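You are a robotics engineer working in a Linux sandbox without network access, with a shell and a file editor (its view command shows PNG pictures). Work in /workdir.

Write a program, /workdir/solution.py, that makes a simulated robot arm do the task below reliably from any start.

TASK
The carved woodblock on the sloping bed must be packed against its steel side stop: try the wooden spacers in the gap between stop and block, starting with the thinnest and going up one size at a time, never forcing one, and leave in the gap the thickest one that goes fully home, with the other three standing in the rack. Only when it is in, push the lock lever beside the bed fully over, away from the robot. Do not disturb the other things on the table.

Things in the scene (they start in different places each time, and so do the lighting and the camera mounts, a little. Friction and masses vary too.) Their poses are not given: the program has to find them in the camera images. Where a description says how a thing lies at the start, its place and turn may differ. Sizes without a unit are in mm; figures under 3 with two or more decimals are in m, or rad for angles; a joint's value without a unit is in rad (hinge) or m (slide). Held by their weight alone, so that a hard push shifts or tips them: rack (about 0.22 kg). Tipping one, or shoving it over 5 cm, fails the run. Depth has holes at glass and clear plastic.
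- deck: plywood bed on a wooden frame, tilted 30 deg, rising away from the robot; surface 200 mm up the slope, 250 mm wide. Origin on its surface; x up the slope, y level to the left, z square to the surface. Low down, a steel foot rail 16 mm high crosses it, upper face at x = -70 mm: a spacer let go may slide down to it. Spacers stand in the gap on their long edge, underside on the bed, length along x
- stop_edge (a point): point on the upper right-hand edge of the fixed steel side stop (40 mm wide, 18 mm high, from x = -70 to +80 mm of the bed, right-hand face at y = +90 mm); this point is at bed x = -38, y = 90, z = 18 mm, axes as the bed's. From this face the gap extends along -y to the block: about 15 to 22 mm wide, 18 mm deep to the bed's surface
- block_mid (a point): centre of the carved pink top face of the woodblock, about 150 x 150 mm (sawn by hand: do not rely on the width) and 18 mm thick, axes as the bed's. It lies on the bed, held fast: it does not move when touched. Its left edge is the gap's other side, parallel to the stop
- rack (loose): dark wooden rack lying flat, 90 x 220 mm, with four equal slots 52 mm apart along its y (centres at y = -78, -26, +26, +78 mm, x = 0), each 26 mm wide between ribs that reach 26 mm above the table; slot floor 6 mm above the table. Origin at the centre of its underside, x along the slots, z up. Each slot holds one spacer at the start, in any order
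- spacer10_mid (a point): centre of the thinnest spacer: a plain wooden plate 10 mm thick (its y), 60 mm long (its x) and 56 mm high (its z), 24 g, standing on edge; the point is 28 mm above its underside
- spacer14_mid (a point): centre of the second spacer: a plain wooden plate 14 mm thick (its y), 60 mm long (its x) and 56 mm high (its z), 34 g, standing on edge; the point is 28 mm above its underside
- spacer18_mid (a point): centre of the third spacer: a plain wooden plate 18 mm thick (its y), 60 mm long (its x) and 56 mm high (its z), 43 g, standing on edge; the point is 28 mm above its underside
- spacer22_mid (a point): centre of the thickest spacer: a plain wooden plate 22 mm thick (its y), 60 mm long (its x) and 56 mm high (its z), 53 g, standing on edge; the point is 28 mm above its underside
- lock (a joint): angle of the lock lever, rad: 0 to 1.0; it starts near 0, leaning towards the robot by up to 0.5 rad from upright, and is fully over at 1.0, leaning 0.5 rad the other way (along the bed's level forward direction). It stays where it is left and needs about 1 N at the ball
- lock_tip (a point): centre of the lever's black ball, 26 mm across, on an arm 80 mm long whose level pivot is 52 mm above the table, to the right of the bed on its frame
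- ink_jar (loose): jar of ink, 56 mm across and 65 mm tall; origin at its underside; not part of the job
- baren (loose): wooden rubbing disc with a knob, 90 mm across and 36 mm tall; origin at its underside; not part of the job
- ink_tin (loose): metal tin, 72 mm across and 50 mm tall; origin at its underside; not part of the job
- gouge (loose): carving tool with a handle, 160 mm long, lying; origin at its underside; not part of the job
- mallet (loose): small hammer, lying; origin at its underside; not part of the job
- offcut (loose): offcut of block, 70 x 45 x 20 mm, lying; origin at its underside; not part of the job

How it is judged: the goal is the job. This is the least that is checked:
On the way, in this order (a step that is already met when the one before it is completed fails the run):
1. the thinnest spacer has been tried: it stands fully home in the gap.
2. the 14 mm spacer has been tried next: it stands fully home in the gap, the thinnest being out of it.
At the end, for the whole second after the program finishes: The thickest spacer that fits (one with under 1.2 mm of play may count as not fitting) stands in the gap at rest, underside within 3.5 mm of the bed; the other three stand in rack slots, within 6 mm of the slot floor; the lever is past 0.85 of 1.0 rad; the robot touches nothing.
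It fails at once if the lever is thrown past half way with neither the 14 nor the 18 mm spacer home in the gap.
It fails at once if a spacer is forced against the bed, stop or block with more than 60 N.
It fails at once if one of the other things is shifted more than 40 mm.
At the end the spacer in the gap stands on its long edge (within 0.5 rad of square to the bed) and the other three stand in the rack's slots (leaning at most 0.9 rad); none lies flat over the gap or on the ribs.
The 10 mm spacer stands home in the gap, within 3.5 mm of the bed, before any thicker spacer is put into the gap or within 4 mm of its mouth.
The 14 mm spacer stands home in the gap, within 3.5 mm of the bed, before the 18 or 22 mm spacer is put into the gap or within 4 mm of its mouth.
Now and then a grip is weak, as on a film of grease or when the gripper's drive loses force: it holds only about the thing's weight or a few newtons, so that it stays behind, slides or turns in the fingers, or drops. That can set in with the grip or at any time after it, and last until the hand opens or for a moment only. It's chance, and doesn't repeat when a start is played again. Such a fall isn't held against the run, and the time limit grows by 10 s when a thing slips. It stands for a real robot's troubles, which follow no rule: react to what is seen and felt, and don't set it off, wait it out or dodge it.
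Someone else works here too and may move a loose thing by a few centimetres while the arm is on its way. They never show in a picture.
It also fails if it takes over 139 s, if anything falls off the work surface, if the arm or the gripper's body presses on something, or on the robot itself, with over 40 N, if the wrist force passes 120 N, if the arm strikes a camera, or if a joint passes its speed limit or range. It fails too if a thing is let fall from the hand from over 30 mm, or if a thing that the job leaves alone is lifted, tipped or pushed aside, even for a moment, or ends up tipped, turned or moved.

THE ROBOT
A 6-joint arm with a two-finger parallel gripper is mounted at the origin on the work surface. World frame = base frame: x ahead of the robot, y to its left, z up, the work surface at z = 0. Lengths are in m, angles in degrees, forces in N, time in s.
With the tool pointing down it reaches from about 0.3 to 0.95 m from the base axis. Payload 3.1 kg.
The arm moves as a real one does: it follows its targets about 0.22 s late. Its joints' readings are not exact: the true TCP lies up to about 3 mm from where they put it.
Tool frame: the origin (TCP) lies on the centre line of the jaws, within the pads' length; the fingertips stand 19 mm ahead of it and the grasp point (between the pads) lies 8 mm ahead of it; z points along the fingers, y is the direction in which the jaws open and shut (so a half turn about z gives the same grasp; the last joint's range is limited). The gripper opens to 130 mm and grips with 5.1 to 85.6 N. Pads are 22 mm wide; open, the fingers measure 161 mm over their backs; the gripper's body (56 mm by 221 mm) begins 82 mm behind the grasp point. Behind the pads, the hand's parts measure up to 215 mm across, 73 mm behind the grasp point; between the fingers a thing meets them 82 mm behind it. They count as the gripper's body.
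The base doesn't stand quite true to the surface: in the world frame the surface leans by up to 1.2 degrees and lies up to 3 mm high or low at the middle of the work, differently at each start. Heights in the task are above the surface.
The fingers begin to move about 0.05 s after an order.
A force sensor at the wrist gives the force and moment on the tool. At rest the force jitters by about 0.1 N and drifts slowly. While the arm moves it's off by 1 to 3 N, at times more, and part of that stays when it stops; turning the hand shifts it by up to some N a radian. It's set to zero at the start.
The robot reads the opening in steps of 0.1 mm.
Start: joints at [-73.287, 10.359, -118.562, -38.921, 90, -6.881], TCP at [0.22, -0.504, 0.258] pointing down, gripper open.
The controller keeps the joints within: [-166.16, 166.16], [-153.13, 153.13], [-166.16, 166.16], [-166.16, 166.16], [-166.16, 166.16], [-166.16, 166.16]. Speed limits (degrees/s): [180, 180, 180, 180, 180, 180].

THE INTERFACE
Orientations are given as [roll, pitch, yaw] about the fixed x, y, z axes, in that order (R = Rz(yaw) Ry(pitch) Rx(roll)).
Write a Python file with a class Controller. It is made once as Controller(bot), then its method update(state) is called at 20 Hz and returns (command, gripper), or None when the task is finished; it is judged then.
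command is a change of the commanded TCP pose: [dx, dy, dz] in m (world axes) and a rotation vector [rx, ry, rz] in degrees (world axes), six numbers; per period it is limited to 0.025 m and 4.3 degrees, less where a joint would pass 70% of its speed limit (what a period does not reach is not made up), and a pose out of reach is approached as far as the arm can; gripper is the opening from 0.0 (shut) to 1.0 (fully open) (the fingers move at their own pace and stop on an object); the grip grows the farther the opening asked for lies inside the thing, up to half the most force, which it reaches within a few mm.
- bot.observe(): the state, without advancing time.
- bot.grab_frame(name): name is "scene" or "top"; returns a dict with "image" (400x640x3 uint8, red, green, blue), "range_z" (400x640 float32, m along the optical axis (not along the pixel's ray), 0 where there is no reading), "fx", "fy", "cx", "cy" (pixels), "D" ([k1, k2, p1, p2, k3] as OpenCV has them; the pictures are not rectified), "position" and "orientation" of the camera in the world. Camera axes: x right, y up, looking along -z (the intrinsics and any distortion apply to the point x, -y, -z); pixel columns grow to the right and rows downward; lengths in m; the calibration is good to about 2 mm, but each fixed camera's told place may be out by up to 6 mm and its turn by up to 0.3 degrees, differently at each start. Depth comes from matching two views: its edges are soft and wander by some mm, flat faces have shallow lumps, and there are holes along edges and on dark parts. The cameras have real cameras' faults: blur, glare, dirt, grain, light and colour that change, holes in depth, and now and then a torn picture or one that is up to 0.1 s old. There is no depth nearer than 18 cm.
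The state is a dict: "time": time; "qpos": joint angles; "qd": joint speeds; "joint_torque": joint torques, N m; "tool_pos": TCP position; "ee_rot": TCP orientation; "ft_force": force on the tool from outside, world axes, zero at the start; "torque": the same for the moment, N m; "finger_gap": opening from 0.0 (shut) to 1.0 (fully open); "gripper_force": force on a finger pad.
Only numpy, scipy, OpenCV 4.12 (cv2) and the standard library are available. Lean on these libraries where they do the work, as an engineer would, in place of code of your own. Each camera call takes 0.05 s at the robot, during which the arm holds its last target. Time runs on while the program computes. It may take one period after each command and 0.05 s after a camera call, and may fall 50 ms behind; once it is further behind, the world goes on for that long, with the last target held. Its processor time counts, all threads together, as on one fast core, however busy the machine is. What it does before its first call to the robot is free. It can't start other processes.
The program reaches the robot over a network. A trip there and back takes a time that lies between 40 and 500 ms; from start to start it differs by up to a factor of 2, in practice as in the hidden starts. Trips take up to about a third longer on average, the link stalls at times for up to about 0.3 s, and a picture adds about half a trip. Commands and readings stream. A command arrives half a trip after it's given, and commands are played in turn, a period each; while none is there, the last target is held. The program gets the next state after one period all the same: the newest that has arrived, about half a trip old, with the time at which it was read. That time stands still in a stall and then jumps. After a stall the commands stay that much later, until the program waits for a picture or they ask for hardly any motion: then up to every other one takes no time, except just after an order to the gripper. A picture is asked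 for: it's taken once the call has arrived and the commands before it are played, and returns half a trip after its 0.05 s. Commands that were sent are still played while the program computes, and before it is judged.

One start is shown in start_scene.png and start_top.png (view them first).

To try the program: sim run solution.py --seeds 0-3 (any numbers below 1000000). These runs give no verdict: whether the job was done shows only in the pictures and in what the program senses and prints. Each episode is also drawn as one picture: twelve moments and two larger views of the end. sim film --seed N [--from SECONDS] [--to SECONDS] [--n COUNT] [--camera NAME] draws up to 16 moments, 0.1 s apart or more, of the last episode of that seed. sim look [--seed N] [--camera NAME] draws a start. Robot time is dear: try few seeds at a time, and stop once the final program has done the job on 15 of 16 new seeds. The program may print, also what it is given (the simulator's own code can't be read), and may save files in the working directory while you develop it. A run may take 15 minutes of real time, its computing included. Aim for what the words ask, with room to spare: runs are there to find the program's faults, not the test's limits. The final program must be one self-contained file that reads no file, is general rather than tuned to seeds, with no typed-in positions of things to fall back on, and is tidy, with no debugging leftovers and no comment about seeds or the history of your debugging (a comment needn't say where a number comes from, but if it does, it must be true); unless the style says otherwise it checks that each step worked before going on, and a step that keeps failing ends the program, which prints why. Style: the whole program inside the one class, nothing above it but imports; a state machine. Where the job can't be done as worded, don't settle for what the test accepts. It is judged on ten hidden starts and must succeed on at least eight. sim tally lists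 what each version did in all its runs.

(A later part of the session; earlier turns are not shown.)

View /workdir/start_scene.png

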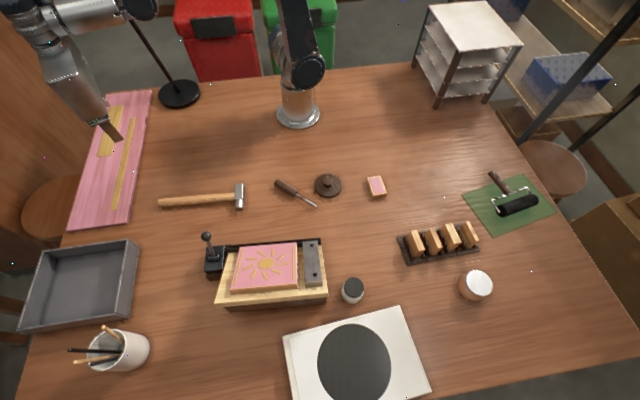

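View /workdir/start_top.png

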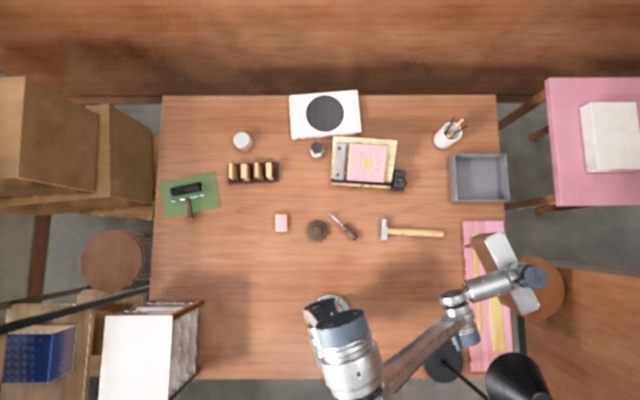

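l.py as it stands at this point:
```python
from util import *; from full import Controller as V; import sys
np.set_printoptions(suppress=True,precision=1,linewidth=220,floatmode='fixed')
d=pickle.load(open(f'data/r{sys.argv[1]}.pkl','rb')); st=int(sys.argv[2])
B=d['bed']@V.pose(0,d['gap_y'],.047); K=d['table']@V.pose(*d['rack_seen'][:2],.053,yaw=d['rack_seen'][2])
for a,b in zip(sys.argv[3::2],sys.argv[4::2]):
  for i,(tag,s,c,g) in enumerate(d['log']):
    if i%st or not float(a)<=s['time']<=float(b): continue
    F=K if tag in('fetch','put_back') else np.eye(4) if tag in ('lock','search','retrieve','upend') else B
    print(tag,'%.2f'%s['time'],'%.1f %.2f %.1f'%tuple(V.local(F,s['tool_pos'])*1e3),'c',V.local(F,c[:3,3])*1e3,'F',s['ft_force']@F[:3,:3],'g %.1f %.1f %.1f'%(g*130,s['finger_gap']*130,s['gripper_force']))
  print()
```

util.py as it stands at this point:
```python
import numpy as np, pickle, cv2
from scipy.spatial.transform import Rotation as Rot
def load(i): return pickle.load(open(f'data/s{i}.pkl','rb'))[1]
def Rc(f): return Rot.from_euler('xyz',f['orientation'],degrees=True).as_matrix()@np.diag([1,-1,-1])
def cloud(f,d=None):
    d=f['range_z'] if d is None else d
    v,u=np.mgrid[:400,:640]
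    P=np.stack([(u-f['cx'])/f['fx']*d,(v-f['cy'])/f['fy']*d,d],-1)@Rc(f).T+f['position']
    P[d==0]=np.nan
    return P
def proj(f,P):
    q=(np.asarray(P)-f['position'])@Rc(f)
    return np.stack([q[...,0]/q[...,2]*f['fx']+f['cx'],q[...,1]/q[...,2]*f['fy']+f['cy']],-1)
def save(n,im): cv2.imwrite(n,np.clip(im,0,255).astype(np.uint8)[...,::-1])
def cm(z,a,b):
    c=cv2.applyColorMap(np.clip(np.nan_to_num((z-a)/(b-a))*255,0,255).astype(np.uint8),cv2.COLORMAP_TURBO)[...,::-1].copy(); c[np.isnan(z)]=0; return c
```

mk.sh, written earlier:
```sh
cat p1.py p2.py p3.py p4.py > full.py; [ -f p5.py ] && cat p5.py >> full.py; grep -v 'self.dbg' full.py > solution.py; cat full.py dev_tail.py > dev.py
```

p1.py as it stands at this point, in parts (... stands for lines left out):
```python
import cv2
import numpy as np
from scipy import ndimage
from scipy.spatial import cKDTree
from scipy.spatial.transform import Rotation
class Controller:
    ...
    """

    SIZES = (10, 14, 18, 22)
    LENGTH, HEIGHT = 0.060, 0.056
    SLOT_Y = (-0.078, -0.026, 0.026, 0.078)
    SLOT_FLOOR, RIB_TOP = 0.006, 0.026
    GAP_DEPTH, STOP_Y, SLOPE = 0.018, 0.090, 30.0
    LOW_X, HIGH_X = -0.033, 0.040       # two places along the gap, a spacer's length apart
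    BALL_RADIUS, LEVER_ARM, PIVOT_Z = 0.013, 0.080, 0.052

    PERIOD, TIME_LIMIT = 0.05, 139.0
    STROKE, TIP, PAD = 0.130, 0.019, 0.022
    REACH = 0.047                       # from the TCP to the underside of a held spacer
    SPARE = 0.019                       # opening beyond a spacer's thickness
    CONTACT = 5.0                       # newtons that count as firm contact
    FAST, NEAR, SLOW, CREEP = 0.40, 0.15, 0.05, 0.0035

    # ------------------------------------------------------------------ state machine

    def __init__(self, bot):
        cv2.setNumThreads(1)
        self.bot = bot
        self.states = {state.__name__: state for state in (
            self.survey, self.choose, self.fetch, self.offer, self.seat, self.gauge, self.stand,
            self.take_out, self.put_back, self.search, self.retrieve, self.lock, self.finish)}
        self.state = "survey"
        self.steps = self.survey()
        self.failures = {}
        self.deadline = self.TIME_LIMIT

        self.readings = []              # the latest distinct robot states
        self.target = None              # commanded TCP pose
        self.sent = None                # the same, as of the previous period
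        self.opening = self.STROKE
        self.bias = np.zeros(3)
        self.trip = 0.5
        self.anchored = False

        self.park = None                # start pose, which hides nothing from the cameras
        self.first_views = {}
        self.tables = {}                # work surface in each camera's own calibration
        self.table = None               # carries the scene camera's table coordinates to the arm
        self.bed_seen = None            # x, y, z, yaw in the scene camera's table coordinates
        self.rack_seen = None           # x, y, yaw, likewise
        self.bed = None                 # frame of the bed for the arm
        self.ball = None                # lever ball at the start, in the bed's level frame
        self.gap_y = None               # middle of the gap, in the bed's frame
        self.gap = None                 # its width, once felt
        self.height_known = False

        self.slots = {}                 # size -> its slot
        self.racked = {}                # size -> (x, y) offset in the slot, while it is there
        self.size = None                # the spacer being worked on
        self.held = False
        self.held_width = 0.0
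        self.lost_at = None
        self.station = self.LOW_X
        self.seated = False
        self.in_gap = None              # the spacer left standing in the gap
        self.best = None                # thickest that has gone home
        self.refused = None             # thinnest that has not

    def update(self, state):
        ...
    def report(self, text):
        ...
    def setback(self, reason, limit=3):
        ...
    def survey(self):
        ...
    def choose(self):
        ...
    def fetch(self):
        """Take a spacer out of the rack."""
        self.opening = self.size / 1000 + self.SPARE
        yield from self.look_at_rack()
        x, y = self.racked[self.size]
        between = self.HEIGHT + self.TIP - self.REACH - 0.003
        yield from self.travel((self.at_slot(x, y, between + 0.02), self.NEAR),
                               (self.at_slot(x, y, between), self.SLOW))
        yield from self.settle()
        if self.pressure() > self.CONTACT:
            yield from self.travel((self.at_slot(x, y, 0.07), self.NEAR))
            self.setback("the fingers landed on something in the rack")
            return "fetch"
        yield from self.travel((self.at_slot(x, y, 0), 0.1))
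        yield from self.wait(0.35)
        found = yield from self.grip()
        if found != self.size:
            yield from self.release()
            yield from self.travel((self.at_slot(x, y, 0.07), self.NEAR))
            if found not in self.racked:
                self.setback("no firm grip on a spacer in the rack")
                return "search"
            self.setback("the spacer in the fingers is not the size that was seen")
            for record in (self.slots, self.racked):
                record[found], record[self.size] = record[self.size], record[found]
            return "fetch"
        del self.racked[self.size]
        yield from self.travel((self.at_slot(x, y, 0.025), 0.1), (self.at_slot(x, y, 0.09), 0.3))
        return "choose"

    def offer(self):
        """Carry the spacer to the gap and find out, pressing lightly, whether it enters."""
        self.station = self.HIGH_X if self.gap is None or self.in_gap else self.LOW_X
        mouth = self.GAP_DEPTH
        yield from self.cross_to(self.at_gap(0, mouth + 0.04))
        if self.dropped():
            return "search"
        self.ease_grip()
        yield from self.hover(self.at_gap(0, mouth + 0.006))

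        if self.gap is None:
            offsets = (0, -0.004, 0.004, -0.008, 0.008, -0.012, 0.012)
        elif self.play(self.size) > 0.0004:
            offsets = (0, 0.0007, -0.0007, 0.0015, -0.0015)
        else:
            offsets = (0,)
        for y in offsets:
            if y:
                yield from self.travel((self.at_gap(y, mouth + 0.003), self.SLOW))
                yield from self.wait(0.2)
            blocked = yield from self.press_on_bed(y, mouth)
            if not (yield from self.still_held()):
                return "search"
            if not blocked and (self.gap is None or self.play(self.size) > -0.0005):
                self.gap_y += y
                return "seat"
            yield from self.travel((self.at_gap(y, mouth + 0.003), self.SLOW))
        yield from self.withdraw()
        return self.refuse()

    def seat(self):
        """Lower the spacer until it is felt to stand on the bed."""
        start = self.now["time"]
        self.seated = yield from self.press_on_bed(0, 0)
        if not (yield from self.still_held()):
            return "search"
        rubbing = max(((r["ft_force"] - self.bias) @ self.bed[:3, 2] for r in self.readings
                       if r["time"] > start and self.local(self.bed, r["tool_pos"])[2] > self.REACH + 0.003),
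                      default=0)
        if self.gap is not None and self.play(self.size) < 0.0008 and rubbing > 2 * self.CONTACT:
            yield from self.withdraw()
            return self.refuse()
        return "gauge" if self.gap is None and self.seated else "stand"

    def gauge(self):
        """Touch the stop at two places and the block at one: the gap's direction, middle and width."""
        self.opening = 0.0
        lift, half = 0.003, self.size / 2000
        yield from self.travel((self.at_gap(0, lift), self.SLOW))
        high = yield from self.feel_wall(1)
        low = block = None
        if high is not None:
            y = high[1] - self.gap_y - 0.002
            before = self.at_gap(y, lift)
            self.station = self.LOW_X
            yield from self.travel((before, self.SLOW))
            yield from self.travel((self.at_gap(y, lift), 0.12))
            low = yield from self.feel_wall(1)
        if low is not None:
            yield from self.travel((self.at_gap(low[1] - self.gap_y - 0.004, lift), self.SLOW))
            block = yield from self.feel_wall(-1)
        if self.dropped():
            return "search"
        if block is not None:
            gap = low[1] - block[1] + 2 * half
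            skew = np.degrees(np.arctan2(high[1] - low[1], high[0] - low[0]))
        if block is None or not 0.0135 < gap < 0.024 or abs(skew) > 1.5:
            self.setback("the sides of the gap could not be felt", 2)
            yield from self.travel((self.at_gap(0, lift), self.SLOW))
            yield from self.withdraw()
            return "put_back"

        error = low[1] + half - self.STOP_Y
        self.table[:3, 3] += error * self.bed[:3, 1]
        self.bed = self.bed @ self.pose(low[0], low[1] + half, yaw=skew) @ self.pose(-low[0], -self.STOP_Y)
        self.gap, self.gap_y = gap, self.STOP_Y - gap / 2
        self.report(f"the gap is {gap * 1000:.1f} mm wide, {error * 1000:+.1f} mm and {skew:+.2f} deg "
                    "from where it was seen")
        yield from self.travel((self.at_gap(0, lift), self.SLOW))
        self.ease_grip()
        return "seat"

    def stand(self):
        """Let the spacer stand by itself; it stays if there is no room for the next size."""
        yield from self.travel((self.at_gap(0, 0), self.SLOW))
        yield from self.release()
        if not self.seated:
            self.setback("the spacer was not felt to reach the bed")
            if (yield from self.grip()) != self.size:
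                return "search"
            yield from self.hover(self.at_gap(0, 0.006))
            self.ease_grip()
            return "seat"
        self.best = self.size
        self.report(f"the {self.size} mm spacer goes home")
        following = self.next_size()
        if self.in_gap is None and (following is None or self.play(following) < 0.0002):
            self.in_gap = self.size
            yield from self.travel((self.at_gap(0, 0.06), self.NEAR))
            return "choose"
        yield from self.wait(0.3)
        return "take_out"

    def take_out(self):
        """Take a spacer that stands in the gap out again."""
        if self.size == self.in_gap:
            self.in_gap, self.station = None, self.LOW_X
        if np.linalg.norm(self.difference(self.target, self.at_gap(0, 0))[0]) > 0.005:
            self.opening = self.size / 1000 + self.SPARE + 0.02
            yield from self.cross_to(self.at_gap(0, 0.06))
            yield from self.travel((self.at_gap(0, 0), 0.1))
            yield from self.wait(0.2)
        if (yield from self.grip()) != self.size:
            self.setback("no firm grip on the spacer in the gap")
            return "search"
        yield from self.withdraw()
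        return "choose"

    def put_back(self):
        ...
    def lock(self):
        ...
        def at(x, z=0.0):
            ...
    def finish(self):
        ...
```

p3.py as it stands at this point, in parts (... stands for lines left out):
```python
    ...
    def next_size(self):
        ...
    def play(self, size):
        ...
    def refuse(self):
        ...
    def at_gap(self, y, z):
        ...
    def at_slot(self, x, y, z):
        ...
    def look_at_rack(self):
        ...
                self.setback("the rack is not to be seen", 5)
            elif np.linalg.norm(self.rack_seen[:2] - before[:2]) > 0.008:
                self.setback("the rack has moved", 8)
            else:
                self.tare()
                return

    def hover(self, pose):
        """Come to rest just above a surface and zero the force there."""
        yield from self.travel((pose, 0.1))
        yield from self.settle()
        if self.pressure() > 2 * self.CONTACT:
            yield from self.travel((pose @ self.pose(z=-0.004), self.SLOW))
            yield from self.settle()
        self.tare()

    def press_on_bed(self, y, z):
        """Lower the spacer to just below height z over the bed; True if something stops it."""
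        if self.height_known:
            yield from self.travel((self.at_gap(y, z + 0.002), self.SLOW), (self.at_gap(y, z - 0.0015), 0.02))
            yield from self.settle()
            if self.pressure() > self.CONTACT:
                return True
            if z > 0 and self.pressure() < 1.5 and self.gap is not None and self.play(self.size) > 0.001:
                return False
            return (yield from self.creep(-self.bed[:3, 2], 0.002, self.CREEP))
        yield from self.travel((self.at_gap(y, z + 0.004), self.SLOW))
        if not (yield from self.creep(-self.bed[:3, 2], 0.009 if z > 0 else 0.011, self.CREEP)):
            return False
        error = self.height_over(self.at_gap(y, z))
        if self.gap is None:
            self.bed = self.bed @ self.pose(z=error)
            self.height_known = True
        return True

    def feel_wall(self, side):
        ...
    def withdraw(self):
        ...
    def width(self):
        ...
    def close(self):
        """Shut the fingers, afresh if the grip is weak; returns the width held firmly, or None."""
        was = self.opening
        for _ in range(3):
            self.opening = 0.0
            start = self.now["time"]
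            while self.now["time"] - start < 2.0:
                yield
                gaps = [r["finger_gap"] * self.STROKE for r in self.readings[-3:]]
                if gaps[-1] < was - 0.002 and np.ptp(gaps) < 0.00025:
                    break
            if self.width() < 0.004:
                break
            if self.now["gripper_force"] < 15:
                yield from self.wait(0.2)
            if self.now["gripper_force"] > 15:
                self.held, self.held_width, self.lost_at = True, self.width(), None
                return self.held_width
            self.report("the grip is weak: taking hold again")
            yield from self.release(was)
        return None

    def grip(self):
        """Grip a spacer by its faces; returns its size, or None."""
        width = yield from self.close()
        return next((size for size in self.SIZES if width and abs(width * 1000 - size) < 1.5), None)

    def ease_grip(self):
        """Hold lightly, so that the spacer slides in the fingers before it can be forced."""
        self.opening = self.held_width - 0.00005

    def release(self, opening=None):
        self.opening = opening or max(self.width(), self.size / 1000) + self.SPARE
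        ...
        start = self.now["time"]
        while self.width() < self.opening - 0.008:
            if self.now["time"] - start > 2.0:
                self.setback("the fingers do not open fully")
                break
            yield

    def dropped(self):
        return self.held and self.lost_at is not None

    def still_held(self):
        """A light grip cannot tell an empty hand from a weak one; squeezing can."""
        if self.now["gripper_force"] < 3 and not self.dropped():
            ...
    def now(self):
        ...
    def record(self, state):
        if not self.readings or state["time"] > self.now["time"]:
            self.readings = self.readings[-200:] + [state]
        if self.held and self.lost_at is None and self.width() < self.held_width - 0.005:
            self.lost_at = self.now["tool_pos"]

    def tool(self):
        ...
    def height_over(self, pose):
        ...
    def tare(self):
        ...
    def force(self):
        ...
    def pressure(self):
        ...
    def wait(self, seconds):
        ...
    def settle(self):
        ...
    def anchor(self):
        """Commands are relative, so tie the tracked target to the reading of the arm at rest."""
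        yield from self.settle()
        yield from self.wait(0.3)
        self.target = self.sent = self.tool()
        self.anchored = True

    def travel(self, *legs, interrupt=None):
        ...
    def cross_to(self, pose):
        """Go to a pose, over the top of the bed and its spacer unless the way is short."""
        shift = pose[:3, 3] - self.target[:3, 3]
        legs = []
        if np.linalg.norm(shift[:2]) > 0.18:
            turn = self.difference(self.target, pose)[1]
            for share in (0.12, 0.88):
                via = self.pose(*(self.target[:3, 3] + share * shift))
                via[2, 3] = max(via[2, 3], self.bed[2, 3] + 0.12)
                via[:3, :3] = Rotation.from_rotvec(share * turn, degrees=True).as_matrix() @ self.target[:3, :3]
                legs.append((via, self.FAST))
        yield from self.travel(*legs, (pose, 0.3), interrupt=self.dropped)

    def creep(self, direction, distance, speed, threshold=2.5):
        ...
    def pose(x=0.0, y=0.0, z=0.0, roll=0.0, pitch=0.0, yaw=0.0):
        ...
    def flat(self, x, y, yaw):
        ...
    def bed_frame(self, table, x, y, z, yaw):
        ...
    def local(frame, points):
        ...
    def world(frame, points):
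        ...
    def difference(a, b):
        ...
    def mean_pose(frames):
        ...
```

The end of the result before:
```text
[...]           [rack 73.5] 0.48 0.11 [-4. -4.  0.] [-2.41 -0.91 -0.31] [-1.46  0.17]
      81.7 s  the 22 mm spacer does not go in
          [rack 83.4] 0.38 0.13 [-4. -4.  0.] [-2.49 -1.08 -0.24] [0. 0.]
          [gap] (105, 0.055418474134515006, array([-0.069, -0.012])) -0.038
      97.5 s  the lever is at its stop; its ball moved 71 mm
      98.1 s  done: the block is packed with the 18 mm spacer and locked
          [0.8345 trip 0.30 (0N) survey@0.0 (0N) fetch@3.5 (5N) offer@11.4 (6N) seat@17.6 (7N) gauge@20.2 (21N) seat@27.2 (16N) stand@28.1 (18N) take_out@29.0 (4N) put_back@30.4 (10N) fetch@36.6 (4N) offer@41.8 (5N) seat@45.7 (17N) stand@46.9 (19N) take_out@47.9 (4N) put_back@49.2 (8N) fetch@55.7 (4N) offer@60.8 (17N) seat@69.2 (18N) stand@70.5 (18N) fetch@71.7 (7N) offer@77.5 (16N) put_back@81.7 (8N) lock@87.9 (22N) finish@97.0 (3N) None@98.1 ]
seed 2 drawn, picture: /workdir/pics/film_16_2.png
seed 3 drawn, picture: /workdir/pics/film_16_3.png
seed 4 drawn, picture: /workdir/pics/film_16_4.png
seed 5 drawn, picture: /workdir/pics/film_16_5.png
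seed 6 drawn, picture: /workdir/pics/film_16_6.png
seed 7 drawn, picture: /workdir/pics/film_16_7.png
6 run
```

```bash
cd /workdir; python3 l.py 8639 2 10.9 12.5;python3 l.py 8602 2 39.4 41.1; python3 l.py 8504 3 32 34 65 67 69 71.5; python3 l.py 8726 3 12.2 14; python3 l.py 8345 4 21 27.2 63.8 69.3
python3 - <<'E'
from util import *
o=[]
for t in ('8639','8602'):
    d=pickle.load(open(f'data/r{t}.pkl','rb')); r=[]
    for fr in d['frames'][-2:]:
        f=fr[3]; c=proj(f,[*d['rack_seen'][:2],.03]); r.append(cv2.resize(cv2.getRectSubPix(f['image'],(120,70),tuple(c)),None,fx=5,fy=5,interpolation=cv2.INTER_CUBIC))
    o.append(np.hstack(r))
save('a.png',np.vstack(o))
E
```

View /workdir/a.png

```text
fetch 10.96 -2.5 -26.20 0.4 c [ -2.8 -26.0   0.0] F [-0.1  1.3  0.0] g 0.0 29.0 0.0
fetch 11.06 -2.5 -26.21 0.2 c [ -2.8 -26.0   0.0] F [0.0 0.5 0.2] g 0.0 14.8 0.0
fetch 11.16 -2.5 -26.20 0.1 c [ -2.8 -26.0   0.0] F [-0.3  1.5 -0.2] g 0.0 9.8 42.8
fetch 11.26 -2.5 -26.20 0.1 c [ -2.8 -26.0   2.3] F [-0.2  1.4 -0.2] g 0.0 9.8 42.8
fetch 11.36 -2.5 -26.20 0.0 c [ -2.8 -26.0   7.8] F [-0.2  1.2 -0.3] g 0.0 9.8 42.8
fetch 11.46 -2.6 -26.11 0.0 c [ -2.8 -26.0  17.3] F [-0.3  1.5 -0.2] g 0.0 9.8 42.8
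fetch 11.56 -2.7 -26.05 0.0 c [ -2.8 -26.0  33.3] F [-0.2  1.4 -0.2] g 0.0 9.8 42.8
fetch 11.66 -2.7 -26.01 0.0 c [ -2.8 -26.0  55.6] F [-0.3  1.4 -0.1] g 0.0 9.9 3.4
fetch 11.76 -2.9 -26.10 0.8 c [ -2.8 -26.0  76.0] F [ 0.1  2.0 -0.2] g 0.0 9.9 1.9
fetch 11.86 -3.7 -26.73 4.1 c [ -2.8 -26.0  87.7] F [ 0.2  1.3 -0.6] g 0.0 9.9 1.9
offer 11.95 -215.2 440.81 50.7 c [-172.4  440.0  120.1] F [0.1 1.5 0.3] g 0.0 9.9 1.9
offer 12.06 -208.6 441.09 62.0 c [-163.6  430.9  126.3] F [-1.0  1.8 -1.0] g 0.0 9.9 1.9
offer 12.16 -199.6 441.54 77.1 c [-149.5  416.3  136.3] F [-0.5  2.3 -0.6] g 0.0 1.7 0.0
offer 12.26 -189.8 442.08 93.5 c [-135.3  401.7  146.2] F [ 0.8  1.1 -0.0] g 0.0 0.5 0.0
offer 12.36 -182.3 442.29 106.7 c [-126.5  392.5  152.4] F [0.2 2.1 1.0] g 0.0 0.5 0.0
search 12.45 394.9 287.79 140.1 c [412.7 231.9 199.7] F [0.3 1.8 0.3] g 29.0 0.5 0.0

fetch 39.44 -5.4 77.98 0.8 c [-5.4 78.0  0.0] F [-4.5 -0.7  0.0] g 0.0 33.0 0.0
fetch 39.54 -5.3 77.99 0.4 c [-5.4 78.0  0.0] F [-4.5 -0.9 -0.1] g 0.0 33.0 0.0
fetch 39.64 -5.4 78.13 0.2 c [-5.4 78.0  0.0] F [-4.6 -0.9  0.1] g 0.0 14.5 0.0
fetch 39.74 -5.4 78.15 0.2 c [-5.4 78.0  0.0] F [-4.7 -0.9  0.4] g 0.0 13.8 42.5
fetch 39.83 -5.4 78.23 0.2 c [-5.4 78.0  2.3] F [-4.4 -0.8  0.4] g 0.0 13.9 18.0
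fetch 39.94 -5.4 78.24 0.1 c [-5.4 78.0  7.8] F [-4.5 -0.8  0.2] g 0.0 14.0 1.8
fetch 40.04 -5.4 78.23 0.1 c [-5.4 78.0 17.3] F [-4.4 -0.9  0.2] g 0.0 14.0 1.7
fetch 40.14 -5.4 78.23 0.1 c [-5.4 78.0 33.3] F [-4.5 -0.7  0.3] g 0.0 14.0 1.7
fetch 40.24 -5.4 78.23 0.1 c [-5.4 78.0 55.6] F [-4.5 -0.8  0.3] g 0.0 14.0 1.7
fetch 40.34 -5.7 78.06 0.3 c [-5.4 78.0 76.0] F [-4.7 -0.9 -0.9] g 0.0 14.0 1.7
fetch 40.43 -6.5 77.65 3.3 c [-5.4 78.0 87.7] F [-4.5 -0.9 -0.4] g 0.0 14.0 1.7
offer 40.54 -47.9 353.91 -43.5 c [ -6.0 353.1  25.6] F [-4.2 -1.3  0.8] g 0.0 14.0 1.7
offer 40.64 -40.1 354.00 -31.6 c [ -1.1 345.2  36.0] F [-3.6 -0.9  0.8] g 0.0 12.7 0.0
offer 40.74 -30.3 354.28 -15.7 c [  4.7 335.8  48.5] F [-5.0 -1.7  2.1] g 0.0 1.5 0.0
offer 40.84 -20.3 354.62 0.6 c [ 10.5 326.3  61.0] F [-3.1 -0.8  3.3] g 0.0 0.5 0.0
offer 40.94 -13.0 354.74 13.0 c [ 13.4 321.6  67.3] F [-3.0 -1.2  2.3] g 0.0 0.5 0.0
search 41.04 606.0 319.61 142.6 c [601.9 287.8 193.4] F [-4.6  0.3 -1.6] g 33.0 0.5 0.0

take_out 32.03 -32.7 0.16 -0.1 c [-33.0  -0.0  -0.0] F [-1.5  0.0  0.5] g 0.0 9.8 42.8
take_out 32.20 -32.7 -0.02 -0.1 c [-33.0  -0.0   3.5] F [-1.6  0.3  0.2] g 0.0 9.8 42.8
take_out 32.35 -32.8 -0.16 -0.1 c [-33.0  -0.0  11.6] F [-1.6  0.2  0.3] g 0.0 9.9 2.7
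take_out 32.49 -32.8 -0.21 -0.1 c [-33.0  -0.0  23.6] F [-1.3  0.3  0.3] g 0.0 9.9 2.1
take_out 32.65 -32.7 -0.30 0.1 c [-33.0  -0.0  48.5] F [-1.2  0.0  0.1] g 0.0 9.9 2.1
take_out 32.80 -32.9 -0.27 2.3 c [-33.0  -0.0  63.0] F [-1.5  0.4  0.4] g 0.0 9.9 2.1
put_back 32.94 139.2 -392.34 62.7 c [ 107.6 -384.2  120.7] F [-0.9 -0.7 -0.8] g 0.0 9.8 42.8
put_back 33.10 133.8 -393.19 72.0 c [  95.7 -351.1  139.1] F [-1.3 -0.4 -1.2] g 0.0 9.8 42.8
put_back 33.25 124.6 -394.86 89.0 c [  77.4 -300.9  152.4] F [-1.3  0.1 -0.3] g 0.0 9.8 42.8
put_back 33.40 116.2 -396.03 104.4 c [  57.3 -246.7  153.4] F [-1.1 -0.9 -0.2] g 0.0 9.8 42.8
put_back 33.54 110.2 -391.50 114.9 c [  37.2 -192.2  153.5] F [-1.1 -1.7 -0.1] g 0.0 9.8 42.8
put_back 33.70 101.1 -366.64 131.4 c [  17.0 -137.7  153.6] F [-0.8 -0.7 -1.2] g 0.0 9.8 42.8
put_back 33.85 87.2 -324.24 146.2 c [ -3.2 -83.2 153.7] F [-2.1  1.7 -0.1] g 0.0 9.8 42.8
put_back 34.00 69.2 -272.62 152.0 c [-20.9 -35.8 145.4] F [ 0.4 -1.0  1.0] g 0.0 9.8 42.8

put_back 65.12 138.1 -305.86 151.3 c [ 24.1 -66.3 153.1] F [-3.3 -1.1 -0.9] g 0.0 17.7 42.8
put_back 65.26 117.3 -259.82 152.2 c [ -0.4 -14.1 151.8] F [-2.6  0.1 -1.3] g 0.0 17.7 42.8
put_back 65.43 88.2 -196.19 152.5 c [-20.6  28.2 138.3] F [-1.9 -0.1  0.4] g 0.0 17.7 42.8
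put_back 65.58 61.5 -143.44 151.2 c [-35.2  58.2 112.6] F [-0.6  0.7 -0.7] g 0.0 17.7 42.8
put_back 65.73 40.2 -100.24 151.2 c [-43.0  74.0  94.5] F [-1.4 -0.5 -0.3] g 0.0 17.7 42.8
put_back 65.88 19.3 -55.29 151.0 c [-43.4  78.0  89.6] F [-0.5  0.6  1.5] g 0.0 17.7 42.8
put_back 66.90 -43.9 76.53 90.2 c [-28.9  78.0  86.4] F [-0.4 -0.0 -0.3] g 0.0 17.7 42.8

put_back 69.14 0.3 77.73 18.1 c [ 0.0 78.0  5.9] F [-1.1  0.1 -0.2] g 17.7 17.8 9.6
put_back 69.30 0.2 77.72 18.0 c [ 0.0 78.0  1.2] F [-1.2  0.2 -0.3] g 17.7 17.8 9.6
put_back 69.45 0.3 77.74 17.9 c [ 0.0 78.0 -0.7] F [-1.2  0.3 -0.1] g 17.7 17.8 9.6
put_back 69.59 0.3 77.80 15.3 c [ 0.0 78.0 -0.7] F [-1.6  0.0  0.0] g 17.7 17.8 9.6
put_back 69.75 0.2 77.73 8.9 c [ 0.0 78.0 -0.7] F [-1.1  0.6 -0.0] g 17.7 17.8 9.6
put_back 69.90 0.3 77.98 3.9 c [ 0.0 78.0 -0.7] F [-4.0 -0.4  6.6] g 17.7 17.8 9.6
put_back 70.05 0.9 79.33 2.5 c [ 0.0 78.0 -0.7] F [-4.0 -2.2 14.4] g 17.7 18.0 10.0
put_back 70.20 1.3 79.87 2.4 c [ 0.0 78.0 -0.7] F [-4.6 -2.2 17.2] g 17.7 18.0 10.4
put_back 70.35 1.4 79.97 2.4 c [ 0.0 78.0 -0.7] F [-5.2 -3.0 18.3] g 17.7 18.0 10.7
put_back 70.50 1.5 80.01 2.4 c [ 0.0 78.0 -0.7] F [-5.0 -2.7 18.1] g 17.7 18.0 10.6
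put_back 70.65 1.5 80.01 2.4 c [ 0.0 78.0 -0.2] F [-5.1 -2.8 18.3] g 17.7 18.0 10.7
put_back 70.79 1.5 80.01 2.4 c [-0.0 78.0  2.4] F [-5.1 -2.9 18.4] g 17.7 18.0 10.7
put_back 70.95 1.5 80.01 2.4 c [-0.0 78.0  2.4] F [-5.0 -2.8 18.3] g 37.0 18.0 10.7
put_back 71.10 1.5 80.01 2.4 c [-0.0 78.0  2.4] F [-5.0 -2.9 18.3] g 37.0 18.0 10.7
put_back 71.24 1.5 80.01 2.4 c [-0.0 78.0  2.4] F [-5.1 -2.9 18.3] g 37.0 18.0 10.7
put_back 71.40 -0.2 78.76 0.8 c [-0.0 78.0  4.0] F [-1.4 -0.1  0.3] g 37.0 30.6 0.0

fetch 12.29 -2.4 -26.97 0.1 c [ -2.4 -27.0   0.0] F [ 3.5 -1.1  0.2] g 0.0 9.8 42.8
fetch 12.44 -2.3 -26.91 0.1 c [ -2.4 -27.0   4.7] F [ 3.4 -1.0  0.6] g 0.0 9.9 13.5
fetch 12.60 -2.3 -26.91 0.1 c [ -2.4 -27.0  17.3] F [ 3.6 -1.0  0.3] g 0.0 9.9 3.9
fetch 12.73 -2.3 -26.91 0.1 c [ -2.4 -27.0  43.7] F [ 3.6 -1.0  0.3] g 0.0 9.9 3.9
fetch 12.89 -2.3 -26.91 0.1 c [ -2.4 -27.0  76.0] F [ 3.6 -0.8  0.3] g 0.0 9.9 3.9
fetch 13.04 -3.5 -27.60 3.1 c [ -2.4 -27.0  90.0] F [ 3.8 -1.0 -0.4] g 0.0 9.9 3.9
offer 13.19 -136.4 383.16 11.8 c [-88.5 374.0  85.8] F [ 2.2 -0.6 -2.6] g 0.0 9.9 3.9
offer 13.34 -124.1 383.47 32.3 c [-67.3 346.4 104.8] F [ 1.2 -0.3 -0.0] g 0.0 9.9 3.9
offer 13.50 -108.9 383.93 57.3 c [-43.8 299.6 114.7] F [ 2.8 -1.0 -0.8] g 0.0 9.9 3.9
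offer 13.65 -101.0 383.27 72.1 c [-26.6 244.6 107.4] F [ 2.2 -0.4 -2.0] g 0.0 9.9 3.9
offer 13.80 -88.7 373.33 85.5 c [-10.4 188.4  97.9] F [ 1.7 -0.9 -2.5] g 0.0 9.9 3.9
offer 13.94 -68.1 349.84 101.3 c [  5.9 132.2  88.3] F [ 3.0  0.1 -1.3] g 0.0 9.9 3.9

gauge 21.13 40.4 -1.75 2.6 c [40.0  1.9  3.0] F [-3.1  1.1  1.3] g 0.0 9.8 42.8
gauge 21.32 40.1 -0.50 2.8 c [40.0  3.1  3.0] F [-3.1  1.0  1.3] g 0.0 9.8 42.8
gauge 21.53 39.8 0.93 2.7 c [40.0  4.3  3.0] F [-3.0  0.8  1.3] g 0.0 9.8 42.8
gauge 21.73 39.6 2.16 2.7 c [40.0  5.5  3.0] F [-3.0  0.6  1.1] g 0.0 9.8 42.8
gauge 21.93 39.9 3.12 3.0 c [40.0  6.7  3.0] F [-3.1  0.1  1.1] g 0.0 9.9 3.2
gauge 22.13 40.0 3.20 3.3 c [40.0  7.9  3.0] F [-2.8 -0.2  1.2] g 0.0 10.0 1.7
gauge 22.32 40.1 4.62 3.4 c [40.0  9.1  3.0] F [-2.8 -1.0  1.6] g 0.0 11.1 1.7
gauge 22.52 40.0 4.09 3.6 c [40.0  7.6  3.0] F [-3.3 -9.6 -0.5] g 0.0 9.9 42.0
gauge 22.73 40.0 4.08 3.6 c [40.0  1.1  3.0] F [ -3.1 -10.0  -1.2] g 0.0 9.9 42.0
gauge 22.93 40.0 4.18 3.7 c [26.0  1.1  3.0] F [ -3.1 -11.4  -1.1] g 0.0 9.9 42.1
gauge 23.13 40.1 3.76 3.9 c [3.5 1.1 3.0] F [-3.8 -3.6  1.1] g 0.0 9.9 42.0
gauge 23.32 37.9 3.43 3.5 c [-19.0   1.1   3.0] F [-2.7 -0.3  0.4] g 0.0 9.8 42.0
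gauge 23.53 21.3 3.34 2.9 c [-33.0   1.1   3.0] F [-2.5  0.7  1.4] g 0.0 9.8 42.0
gauge 23.73 0.6 3.25 2.6 c [-33.0   2.3   3.0] F [-3.1  0.8  1.7] g 0.0 9.8 42.0
gauge 23.93 -21.4 3.18 2.4 c [-33.0   3.5   3.0] F [-3.7  0.7  1.4] g 0.0 9.8 42.0
gauge 24.12 -30.5 3.06 2.7 c [-33.0   4.7   3.0] F [-3.1  0.2  1.2] g 0.0 9.8 42.4
gauge 24.32 -32.2 3.09 3.0 c [-33.0   5.9   3.0] F [-2.9 -0.1  1.3] g 0.0 9.8 42.4
gauge 24.53 -32.5 3.09 3.0 c [-33.0   7.1   3.0] F [-2.8  0.3  1.5] g 0.0 9.8 42.4
gauge 24.73 -32.5 3.16 3.0 c [-33.0   8.3   3.0] F [-3.2 -0.2  1.3] g 0.0 9.8 42.4
gauge 24.93 -32.2 3.37 3.0 c [-33.0   6.4   3.0] F [-2.6 -4.7  0.4] g 0.0 9.8 42.4
gauge 25.13 -32.2 3.58 3.1 c [-33.0  -0.9   3.0] F [-2.2 -8.8 -0.3] g 0.0 9.8 42.4
gauge 25.33 -32.2 3.69 3.1 c [-33.0  -2.1   3.0] F [ -2.1 -10.5  -0.9] g 0.0 9.8 42.4
gauge 25.53 -32.6 3.19 2.9 c [-33.0  -3.3   3.0] F [-2.5 -0.6  2.1] g 0.0 9.8 42.4
gauge 25.72 -33.7 2.43 2.4 c [-33.0  -4.5   3.0] F [-3.1  0.7  1.5] g 0.0 9.8 42.4
gauge 25.93 -33.3 -0.93 2.8 c [-33.0  -5.7   3.0] F [-3.1  1.1  1.0] g 0.0 9.8 42.4
gauge 26.12 -33.1 -3.11 3.0 c [-33.0  -6.9   3.0] F [-3.1  0.7  1.2] g 0.0 9.8 42.4
gauge 26.32 -33.6 -4.39 3.1 c [-33.0  -8.1   3.0] F [-3.3  1.2  1.5] g 0.0 9.8 42.4
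gauge 26.53 -33.9 -5.54 3.2 c [-33.0  -9.3   3.0] F [-3.0  0.8  1.1] g 0.0 9.8 42.4
gauge 26.73 -33.3 -6.15 3.0 c [-33.0 -10.5   3.0] F [-3.3  2.4  1.3] g 0.0 9.8 42.4
gauge 26.93 -32.8 -6.43 3.0 c [-33.0  -8.7   3.0] F [-3.6  6.5  2.5] g 0.0 9.8 42.6
gauge 27.12 -32.8 -6.55 2.9 c [-33.0  -1.5   3.0] F [-3.7  9.4  3.7] g 0.0 9.8 42.7

offer 63.85 -33.1 -3.30 23.5 c [-33.0  -1.5  17.3] F [-3.1  0.9  1.1] g 17.7 18.0 10.3
offer 64.05 -33.1 -3.29 23.2 c [-33.0  -1.5  16.5] F [-3.1  1.1  1.2] g 17.7 18.0 10.3
offer 64.24 -33.1 -3.31 20.1 c [-33.0  -1.5  16.5] F [-3.3  1.0  0.9] g 17.7 18.0 10.3
offer 64.44 -33.0 -3.25 17.3 c [-33.0  -1.5  16.5] F [-4.9  1.9  8.0] g 17.7 17.8 9.3
offer 64.66 -32.9 -3.20 17.1 c [-33.0  -1.5  17.2] F [-6.6  2.4 14.3] g 17.7 17.8 9.6
offer 64.86 -32.9 -3.19 17.1 c [-33.0  -1.3  21.0] F [-6.8  2.6 14.9] g 17.7 17.8 9.6
offer 65.06 -32.9 -3.19 17.1 c [-33.0  -0.8  21.0] F [-6.7  2.5 15.0] g 17.7 17.8 9.6
offer 65.26 -32.4 -3.24 17.7 c [-33.0  -0.8  19.6] F [-2.9  0.7  0.8] g 17.7 17.8 9.6
offer 65.45 -32.8 -2.65 19.4 c [-33.0  -0.8  16.5] F [-3.2  0.8  1.1] g 17.7 17.8 9.6
offer 65.66 -32.9 -2.44 20.0 c [-33.0  -0.8  16.5] F [-3.3  0.6  0.7] g 17.7 17.8 9.6
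offer 65.85 -33.8 -2.48 18.5 c [-33.0  -0.8  16.5] F [-2.8  0.8  0.8] g 17.7 17.8 9.6
offer 66.06 -33.3 -2.99 17.2 c [-33.0  -0.8  16.5] F [-5.6  1.6 10.5] g 17.7 17.8 9.6
offer 66.26 -33.3 -2.98 17.1 c [-33.0  -0.8  20.2] F [-6.6  1.9 12.8] g 17.7 17.8 9.6
offer 66.46 -33.3 -2.98 17.1 c [-33.0  -2.2  21.0] F [-6.5  1.9 13.1] g 17.7 17.8 9.6
offer 66.66 -33.2 -3.00 17.2 c [-33.0  -2.2  21.0] F [-5.9  1.1  9.3] g 17.7 17.8 9.7
offer 66.86 -32.8 -2.94 18.8 c [-33.0  -2.2  17.5] F [-3.1  1.1  1.2] g 17.7 17.8 9.6
offer 67.06 -33.0 -3.60 19.9 c [-33.0  -2.2  16.5] F [-3.2  0.9  1.1] g 17.7 17.8 9.6
offer 67.25 -33.0 -3.78 20.0 c [-33.0  -2.2  16.5] F [-2.9  0.8  1.7] g 17.7 17.8 9.6
offer 67.46 -33.7 -4.23 17.3 c [-33.0  -2.2  16.5] F [-4.7  1.2  4.9] g 17.7 17.8 9.6
offer 67.66 -33.3 -4.39 17.2 c [-33.0  -2.2  17.2] F [-6.4  2.1 13.1] g 17.7 17.8 9.6
offer 67.84 -33.3 -4.38 17.2 c [-33.0  -1.5  21.0] F [-6.7  2.2 14.1] g 17.7 17.8 9.6
offer 68.05 -33.3 -4.38 17.2 c [-33.0  -0.0  21.0] F [-6.9  2.2 14.1] g 17.7 17.8 9.6
offer 68.26 -32.8 -4.41 17.8 c [-33.0   0.0  19.6] F [-2.7  0.7  0.9] g 17.7 17.8 9.6
offer 68.45 -33.0 -3.11 19.6 c [-33.0  -0.0  16.5] F [-3.6  0.8  1.2] g 17.7 17.8 9.6
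offer 68.64 -33.2 -2.17 20.0 c [-33.0  -0.0  16.5] F [-3.1  0.6  1.1] g 17.7 17.8 9.6
offer 68.86 -33.7 -1.48 18.4 c [-33.0  -0.0  16.5] F [-3.3  0.8  0.7] g 17.7 17.8 9.6
offer 69.05 -33.4 -1.63 16.5 c [-33.0  -0.0  16.5] F [-3.0  0.7  0.8] g 17.7 17.8 9.6
seat 69.25 -33.3 -1.73 16.0 c [-33.0  -0.0  14.2] F [-3.1  0.7  0.9] g 17.7 17.8 9.6
```

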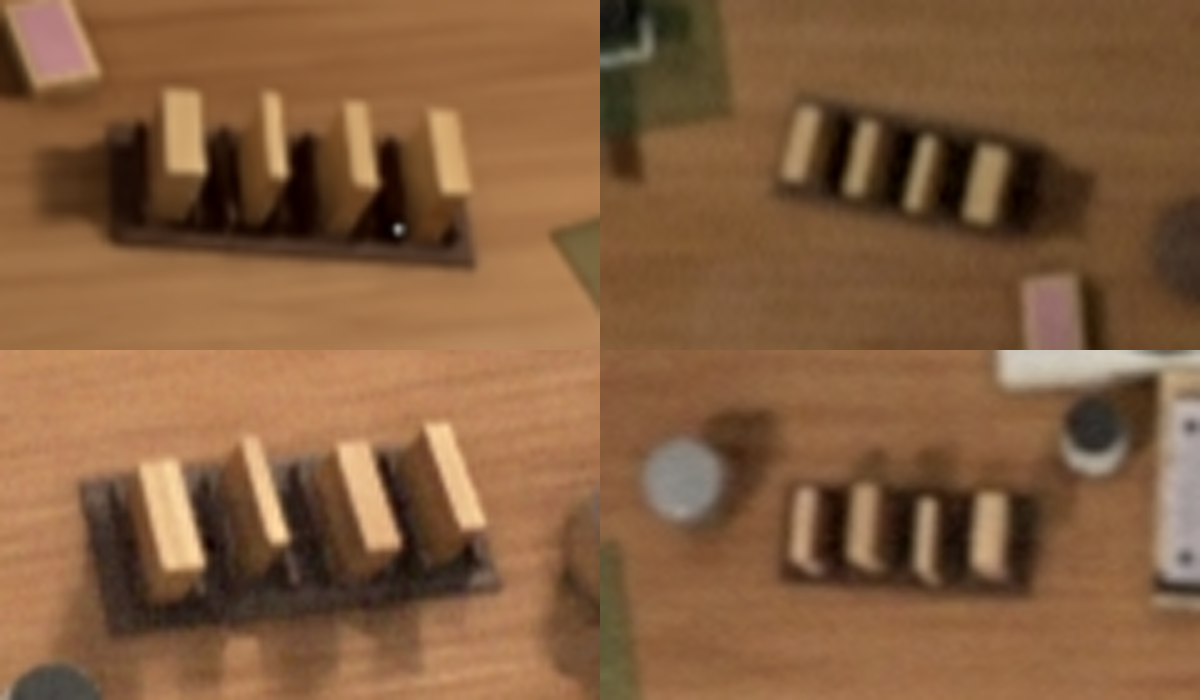

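```bash
cd /workdir; python3 - <<'E'
from util import *
for t in ('8345','8540','8726'):
    d=pickle.load(open(f'data/r{t}.pkl','rb'))
    q=np.array([l[1]['qd'] for l in d['log']]); print(t,[(l[0],round(l[1]['time'],1),int(abs(v).argmax()),int(abs(v).max())) for l,v in zip(d['log'],q) if abs(v).max()>92][::2])
    p=np.array([l[1]['qpos'] for l in d['log']]); print(p.min(0).round(),p.max(0).round())
E
python3 l.py 8726 12 14 22
python3 - <<'E'
def rep(f,*pairs):
    s=open(f).read()
    for a,b in zip(pairs[::2],pairs[1::2]):
        assert s.count(a)==1,(f,a,s.count(a)); s=s.replace(a,b)
    open(f,'w').write(s)
open('ed.py','w').write('''def rep(f,*pairs):
    s=open(f).read()
    for a,b in zip(pairs[::2],pairs[1::2]):
        assert s.count(a)==1,(f,a,s.count(a)); s=s.replace(a,b)
    open(f,'w').write(s)
def fn(f,name,new):
    import re
    s=open(f).read(); a=s.index("    def %s("%name); m=re.search(r"\\n    (def |@|# ---)",s[a:]); b=a+m.start()+1 if m else len(s)
    open(f,'w').write(s[:a]+(new.strip("\\n")+"\\n\\n" if new else "")+s[b:])
''')
from ed import *
rep('p1.py',
"    LOW_X, HIGH_X = -0.033, 0.040       # two places along the gap, a spacer's length apart\n",
"    REST_X, ENTRY_X = -0.036, -0.026    # places along the gap: by the foot rail, safely clear of it,\n    HIGH_X = 0.043                      # and clear of a spacer that stands there\n",
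"0.40, 0.15, 0.05, 0.0035","0.35, 0.15, 0.05, 0.0035",
"        self.station = self.LOW_X\n        self.seated","        self.squeezed = False           # the full grip force has been reached\n        self.sound = True               # the grip has not weakened since it was taken\n        self.from_rack = False\n        self.station = self.REST_X\n        self.seated",
"found = yield from self.grip()","found = yield from self.pick_up(0.025, 0.09)",
"""        yield from self.travel((self.at_slot(x, y, 0.025), 0.1), (self.at_slot(x, y, 0.09), 0.3))
""","        self.from_rack = True\n",
"self.HIGH_X if self.gap is None or self.in_gap else self.LOW_X","self.HIGH_X if self.in_gap else self.ENTRY_X",
"""            if not blocked and (self.gap is None""","""            if self.weak() and (self.gap is None or abs(self.play(self.size)) < 0.001):
                self.setback("the grip is too weak to feel the gap")
                yield from self.withdraw()
                return "put_back"
            if not blocked and (self.gap is None""",
"""        self.seated = yield from self.press_on_bed(0, 0)
""","""        if self.station == self.ENTRY_X:
            self.station = self.REST_X
        self.seated = yield from self.press_on_bed(0, 0)
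""",
"None, self.LOW_X","None, self.REST_X",
"""            yield from self.wait(0.2)
        if (yield from self.grip()) != self.size:""","""            yield from self.wait(0.35)
        if (yield from self.pick_up(self.GAP_DEPTH + 0.004, self.GAP_DEPTH + 0.045)) != self.size:""",
"""            return "search"
        yield from self.withdraw()
        return "choose\"""","""            return "search"
        return "choose\"""",
"""            yield from self.hover(self.at_gap(0, 0.006))
""","""            yield from self.travel((self.at_gap(0, 0.005), self.SLOW))
""",
"""        yield from self.travel((self.at_gap(0, 0), self.SLOW))
        yield from self.release()""","""        yield from self.travel((self.at_gap(0, self.height_over(self.at_gap(0, 0))), self.SLOW))
        yield from self.release()
        yield from self.travel((self.at_gap(0, 0), self.SLOW))""",
"        yield from self.wait(0.3)\n        return \"take_out\"","        yield from self.wait(0.15)\n        return \"take_out\"",
)
fn('p1.py','gauge','''
    def gauge(self):
        """Touch the block once and the stop at two places: the gap's width, middle and direction."""
        self.opening, self.sound = 0.0, not self.weak()
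        lift, half = 0.003, self.size / 2000
        touches, y = [], 0.0
        for station, side in ((self.ENTRY_X, -1), (self.ENTRY_X, 1), (self.HIGH_X, 1), (self.REST_X, 0)):
            clear = self.at_gap(y, lift)
            self.station = station
            yield from self.travel((clear, 0.04), (self.at_gap(y, lift), 0.12))
            if side and self.sound:
                touch = yield from self.feel_wall(side)
                if touch is not None:
                    touches.append(touch)
                    y = touch[1] - self.gap_y - side * 0.0025
        if self.dropped():
            return "search"
        if not self.sound:
            self.seated = False
            return "stand"
        if len(touches) == 3:
            block, low, high = touches
            gap = low[1] - block[1] + 2 * half
            skew = np.degrees(np.arctan2(high[1] - low[1], high[0] - low[0]))
        if len(touches) < 3 or not 0.0135 < gap < 0.024 or abs(skew) > 1.5:
            self.setback("the sides of the gap could not be felt", 2)
            yield from self.withdraw()
            return "put_back"

        error = low[1] + half - self.STOP_Y
        self.table[:3, 3] += error * self.bed[:3, 1]
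        self.bed = self.bed @ self.pose(low[0], low[1] + half, yaw=skew) @ self.pose(-low[0], -self.STOP_Y)
        self.gap, self.gap_y = gap, self.STOP_Y - gap / 2
        self.report(f"the gap is {gap * 1000:.1f} mm wide, {error * 1000:+.1f} mm and {skew:+.2f} deg "
                    "from where it was seen")
        self.ease_grip()
        yield from self.travel((self.at_gap(0, lift), self.SLOW))
        return "seat"
''')
rep('p1.py','self.setback("the spacer was not felt to reach the bed")','self.setback("the spacer gave way in the fingers: taking hold again", 4)')
fn('p3.py','hover','''
    def hover(self, pose):
        """Come to rest exactly at a pose just above a surface, and zero the force there."""
        yield from self.travel((pose, 0.1))
        yield from self.settle()
        if self.pressure() > self.CONTACT and self.height_over(pose) > 0.0007:
            pose = pose @ self.pose(z=-0.005)
            yield from self.travel((pose, self.SLOW))
            yield from self.settle()
        shift, turn = self.difference(pose, self.tool())
        if np.linalg.norm(shift) > 0.0006 or np.linalg.norm(turn) > 0.25:
            yield from self.anchor()
            yield from self.travel((pose, self.SLOW))
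        self.tare()
''')
rep('p3.py',
"self.held, self.held_width, self.lost_at = True, self.width(), None\n","self.held, self.held_width, self.lost_at = True, self.width(), None\n                self.squeezed, self.sound, self.from_rack = True, True, False\n",
'["gripper_force"] < 15','["gripper_force"] < self.FIRM_GRIP','["gripper_force"] > 15','["gripper_force"] > self.FIRM_GRIP',
"    def ease_grip(self):",'''    def pick_up(self, snug, clear):
        """Grip and lift, gently as far as snug; returns the size gripped, lifting only the right one.

        If the grip is felt to weaken on the way up, the spacer is set down and taken afresh.
        """
        home = self.target
        while True:
            size = yield from self.grip()
            if size != self.size:
                return size
            yield from self.travel((home @ self.pose(z=-snug), 0.08), (home @ self.pose(z=-clear), 0.25))
            if not self.sound:
                yield from self.settle()
            if self.sound or self.dropped():
                return size
            self.setback("the grip weakened: setting the spacer down again", 5)
            yield from self.travel((home @ self.pose(z=-0.035), self.NEAR))
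            self.ease_grip()
            yield from self.settle()
            if not (yield from self.still_held()):
                return size
            yield from self.travel((home, self.SLOW))
            yield from self.wait(0.35)
            yield from self.release()

    def ease_grip(self):''',
"    def dropped(self):",'''    def weak(self):
        return self.held and self.now["gripper_force"] < (self.FIRM_GRIP if self.squeezed else 4.5)

    def dropped(self):''',
'''        if self.held and self.lost_at is None''','''        self.squeezed = self.opening == 0 and (self.squeezed or self.now["gripper_force"] > 1.4 * self.FIRM_GRIP)
        if self.weak():
            self.sound = self.from_rack = False
        if self.held and self.lost_at is None''',
"        if self.gap is None:\n            self.bed =","        if self.from_rack and abs(error) < 0.006:\n            self.bed =",
"(pose, 0.3), interrupt","(pose, 0.25), interrupt",
"            yield from self.travel((self.at_gap(y, z + 0.002), self.SLOW), (","            yield from self.travel(*legs, (self.at_gap(y, z + 0.002), self.SLOW),\n                                   (",
"        if self.height_known:\n","        legs = []\n        if z == 0 and self.local(self.at_gap(y, 0.01), self.target[:3, 3])[2] < -0.002:\n            legs = [(self.target @ self.pose(z=0.004), self.SLOW)]      # straight down past the rail's top\n        if self.height_known:\n",
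"self.travel((self.at_gap(y, z + 0.004), self.SLOW))","self.travel(*legs, (self.at_gap(y, z + 0.004), self.SLOW))",
)
rep('p1.py',"    FAST, NEAR","    FIRM_GRIP = 25.0                    # a full grip presses on a pad with about 43 N\n    FAST, NEAR",
"self.from_rack = False\n","self.from_rack = False          # held just as it stood in the rack, so REACH is exact\n")
E
sh mk.sh
cat > drop_tail.py <<'E'
Dev=Controller
class Controller(Dev):
    def choose(s):
        rng=np.random.default_rng(int(s.frames[0][3]['position'][0]*1e5))
        fr=list(rng.permutation([.08,.35,.65,.97])+rng.uniform(-.07,.025,4))
        for size,f in zip(s.SIZES,fr):
            s.size=size
            r=yield from s.fetch()
            s.station=s.ENTRY_X; goal=s.at_gap(0,.058); y0=s.target[1,3]
            n=None
            import itertools
            for _ in itertools.chain(s.cross_to(goal),s.wait(.6)):
                if n is None and (s.target[1,3]-y0)/(goal[1,3]-y0)>f: n=4
                if n is not None:
                    n-=1
                    if n==0: s.opening=size/1000+.001; s.held=False
                yield
            s.held=False
            yield from s.travel((s.pose(z=.05)@s.target,.2))
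            yield from s.cross_to(s.park); yield from s.wait(.3)
            for n in ("scene","top")*2: s.grab(n)
            print(size,f)
E
cat dev.py drop_tail.py > drop.py; sim run drop.py --seeds 8-10
```

```text
8345 [('put_back', 31.1, 3, 97), ('put_back', 31.2, 3, 111), ('put_back', 31.3, 3, 113), ('put_back', 31.4, 3, 98), ('fetch', 72.5, 3, 99), ('fetch', 72.6, 3, 99), ('fetch', 72.7, 3, 97)]
[ -73.   -2. -156. -141.   90.  -45.] [  20.   52. -117.  -39.  104.   10.]
8540 [('offer', 43.8, 3, 92), ('offer', 43.9, 3, 94), ('put_back', 50.7, 3, 93), ('offer', 62.4, 3, 97), ('offer', 62.5, 3, 109), ('offer', 62.6, 3, 108)]
[ -73.   -3. -148. -129.   90.  -41.] [  16.   47. -110.  -39.  102.   26.]
8726 [('offer', 45.7, 3, 94), ('offer', 45.8, 3, 92)]
[ -73.  -11. -155. -138.   86.  -37.] [  34.   49. -115.  -39.   97.   41.]
offer 14.39 -10.2 201.42 98.8 c [38.8  4.9 59.4] F [ 3.7 -1.4 -1.4] g 0.0 9.9 3.9
offer 15.00 38.5 10.94 61.9 c [40.0 -1.1 23.4] F [ 2.2 -2.6 -1.2] g 9.7 9.9 25.4
offer 15.59 39.7 -1.53 26.3 c [40.0 -1.1 23.4] F [ 2.0 -0.9 -1.4] g 9.7 9.9 8.0
offer 16.18 40.0 -0.93 23.4 c [40.0 -1.1 20.7] F [ 1.9 -0.9 -0.8] g 9.7 9.9 8.0
offer 16.80 39.9 -0.98 20.8 c [40.0 -1.1 18.6] F [ 2.0 -1.0 -0.9] g 9.7 9.9 8.0
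offer 17.39 39.9 -0.99 18.7 c [40.0 -1.1 16.5] F [ 2.0 -0.9 -0.9] g 9.7 9.9 8.0
offer 17.99 39.9 -0.99 16.6 c [40.0 -1.1 14.4] F [ 2.1 -0.8 -1.1] g 9.7 9.9 8.0
offer 18.59 39.9 -1.00 14.5 c [40.0 -1.1 12.4] F [ 1.8 -1.1 -1.1] g 9.7 9.9 8.0
offer 19.19 39.9 -0.99 12.6 c [40.0 -1.1 12.4] F [ 1.9 -1.0 -1.1] g 9.7 9.9 8.0
seat 19.80 39.9 -0.99 12.4 c [40.0 -1.1  2.7] F [ 2.0 -0.9 -0.8] g 9.7 9.9 8.0
seat 20.40 39.9 -0.99 2.9 c [40.0 -1.1  0.6] F [ 2.2 -0.9 -1.1] g 9.7 9.9 8.0
seat 20.99 39.9 -0.99 0.7 c [40.0 -1.1 -1.5] F [ 1.9 -1.0 -0.9] g 9.7 9.9 8.0
gauge 21.60 40.3 -1.08 -0.8 c [40.0 -0.2  3.0] F [-0.5 -1.1  6.9] g 0.0 9.9 8.0

seed 8: stopped at 0.00 s: the program stopped with an error, or used up its computing time (0.0 s)
  peaks (forces smoothed over 0.04 s; joint_speed as a share of its limit): {'wrist_N': 0.0, 'joint_speed': 0.0}
  printed:
    Traceback (most recent call last):
      File "/workdir/drop.py", line 1087, in update
        s.log.append((s.state,state,s.target.copy(),s.opening/.13))
                                    ^^^^^^^^^^^^^
    AttributeError: 'NoneType' object has no attribute 'copy'
    Traceback (most recent call last):
      File "/workdir/drop.py", line 1085, in update
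        try: r=super().update(state)
               ~~~~~~~~~~~~~~^^^^^^^
      File "/workdir/drop.py", line 91, in update
        self.record(state)
        ~~~~~~~~~~~^^^^^^^
      File "/workdir/drop.py", line 607, in record
        if self.weak():
           ~~~~~~~~~^^
    TypeError: 'bool' object is not callable
seed 9: stopped at 0.00 s: the program stopped with an error, or used up its computing time (0.0 s)
  peaks (forces smoothed over 0.04 s; joint_speed as a share of its limit): {'wrist_N': 0.0, 'joint_speed': 0.0}
  printed:
    Traceback (most recent call last):
      File "/workdir/drop.py", line 1087, in update
        s.log.append((s.state,state,s.target.copy(),s.opening/.13))
                                    ^^^^^^^^^^^^^
    AttributeError: 'NoneType' object has no attribute 'copy'
    Traceback (most recent call last):
      File "/workdir/drop.py", line 1085, in update
        try: r=super().update(state)
               ~~~~~~~~~~~~~~^^^^^^^
      File "/workdir/drop.py", line 91, in update
        self.record(state)
        ~~~~~~~~~~~^^^^^^^
      File "/workdir/drop.py", line 607, in record
        if self.weak():
           ~~~~~~~~~^^
    TypeError: 'bool' object is not callable
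seed 10: stopped at 0.00 s: the program stopped with an error, or used up its computing time (0.0 s)
  peaks (forces smoothed over 0.04 s; joint_speed as a share of its limit): {'wrist_N': 0.0, 'joint_speed': 0.0}
  printed:
    Traceback (most recent call last):
      File "/workdir/drop.py", line 1087, in update
        s.log.append((s.state,state,s.target.copy(),s.opening/.13))
                                    ^^^^^^^^^^^^^
    AttributeError: 'NoneType' object has no attribute 'copy'
    Traceback (most recent call last):
      File "/workdir/drop.py", line 1085, in update
        try: r=super().update(state)
               ~~~~~~~~~~~~~~^^^^^^^
      File "/workdir/drop.py", line 91, in update
        self.record(state)
        ~~~~~~~~~~~^^^^^^^
      File "/workdir/drop.py", line 607, in record
        if self.weak():
           ~~~~~~~~~^^
    TypeError: 'bool' object is not callable
3 run
```

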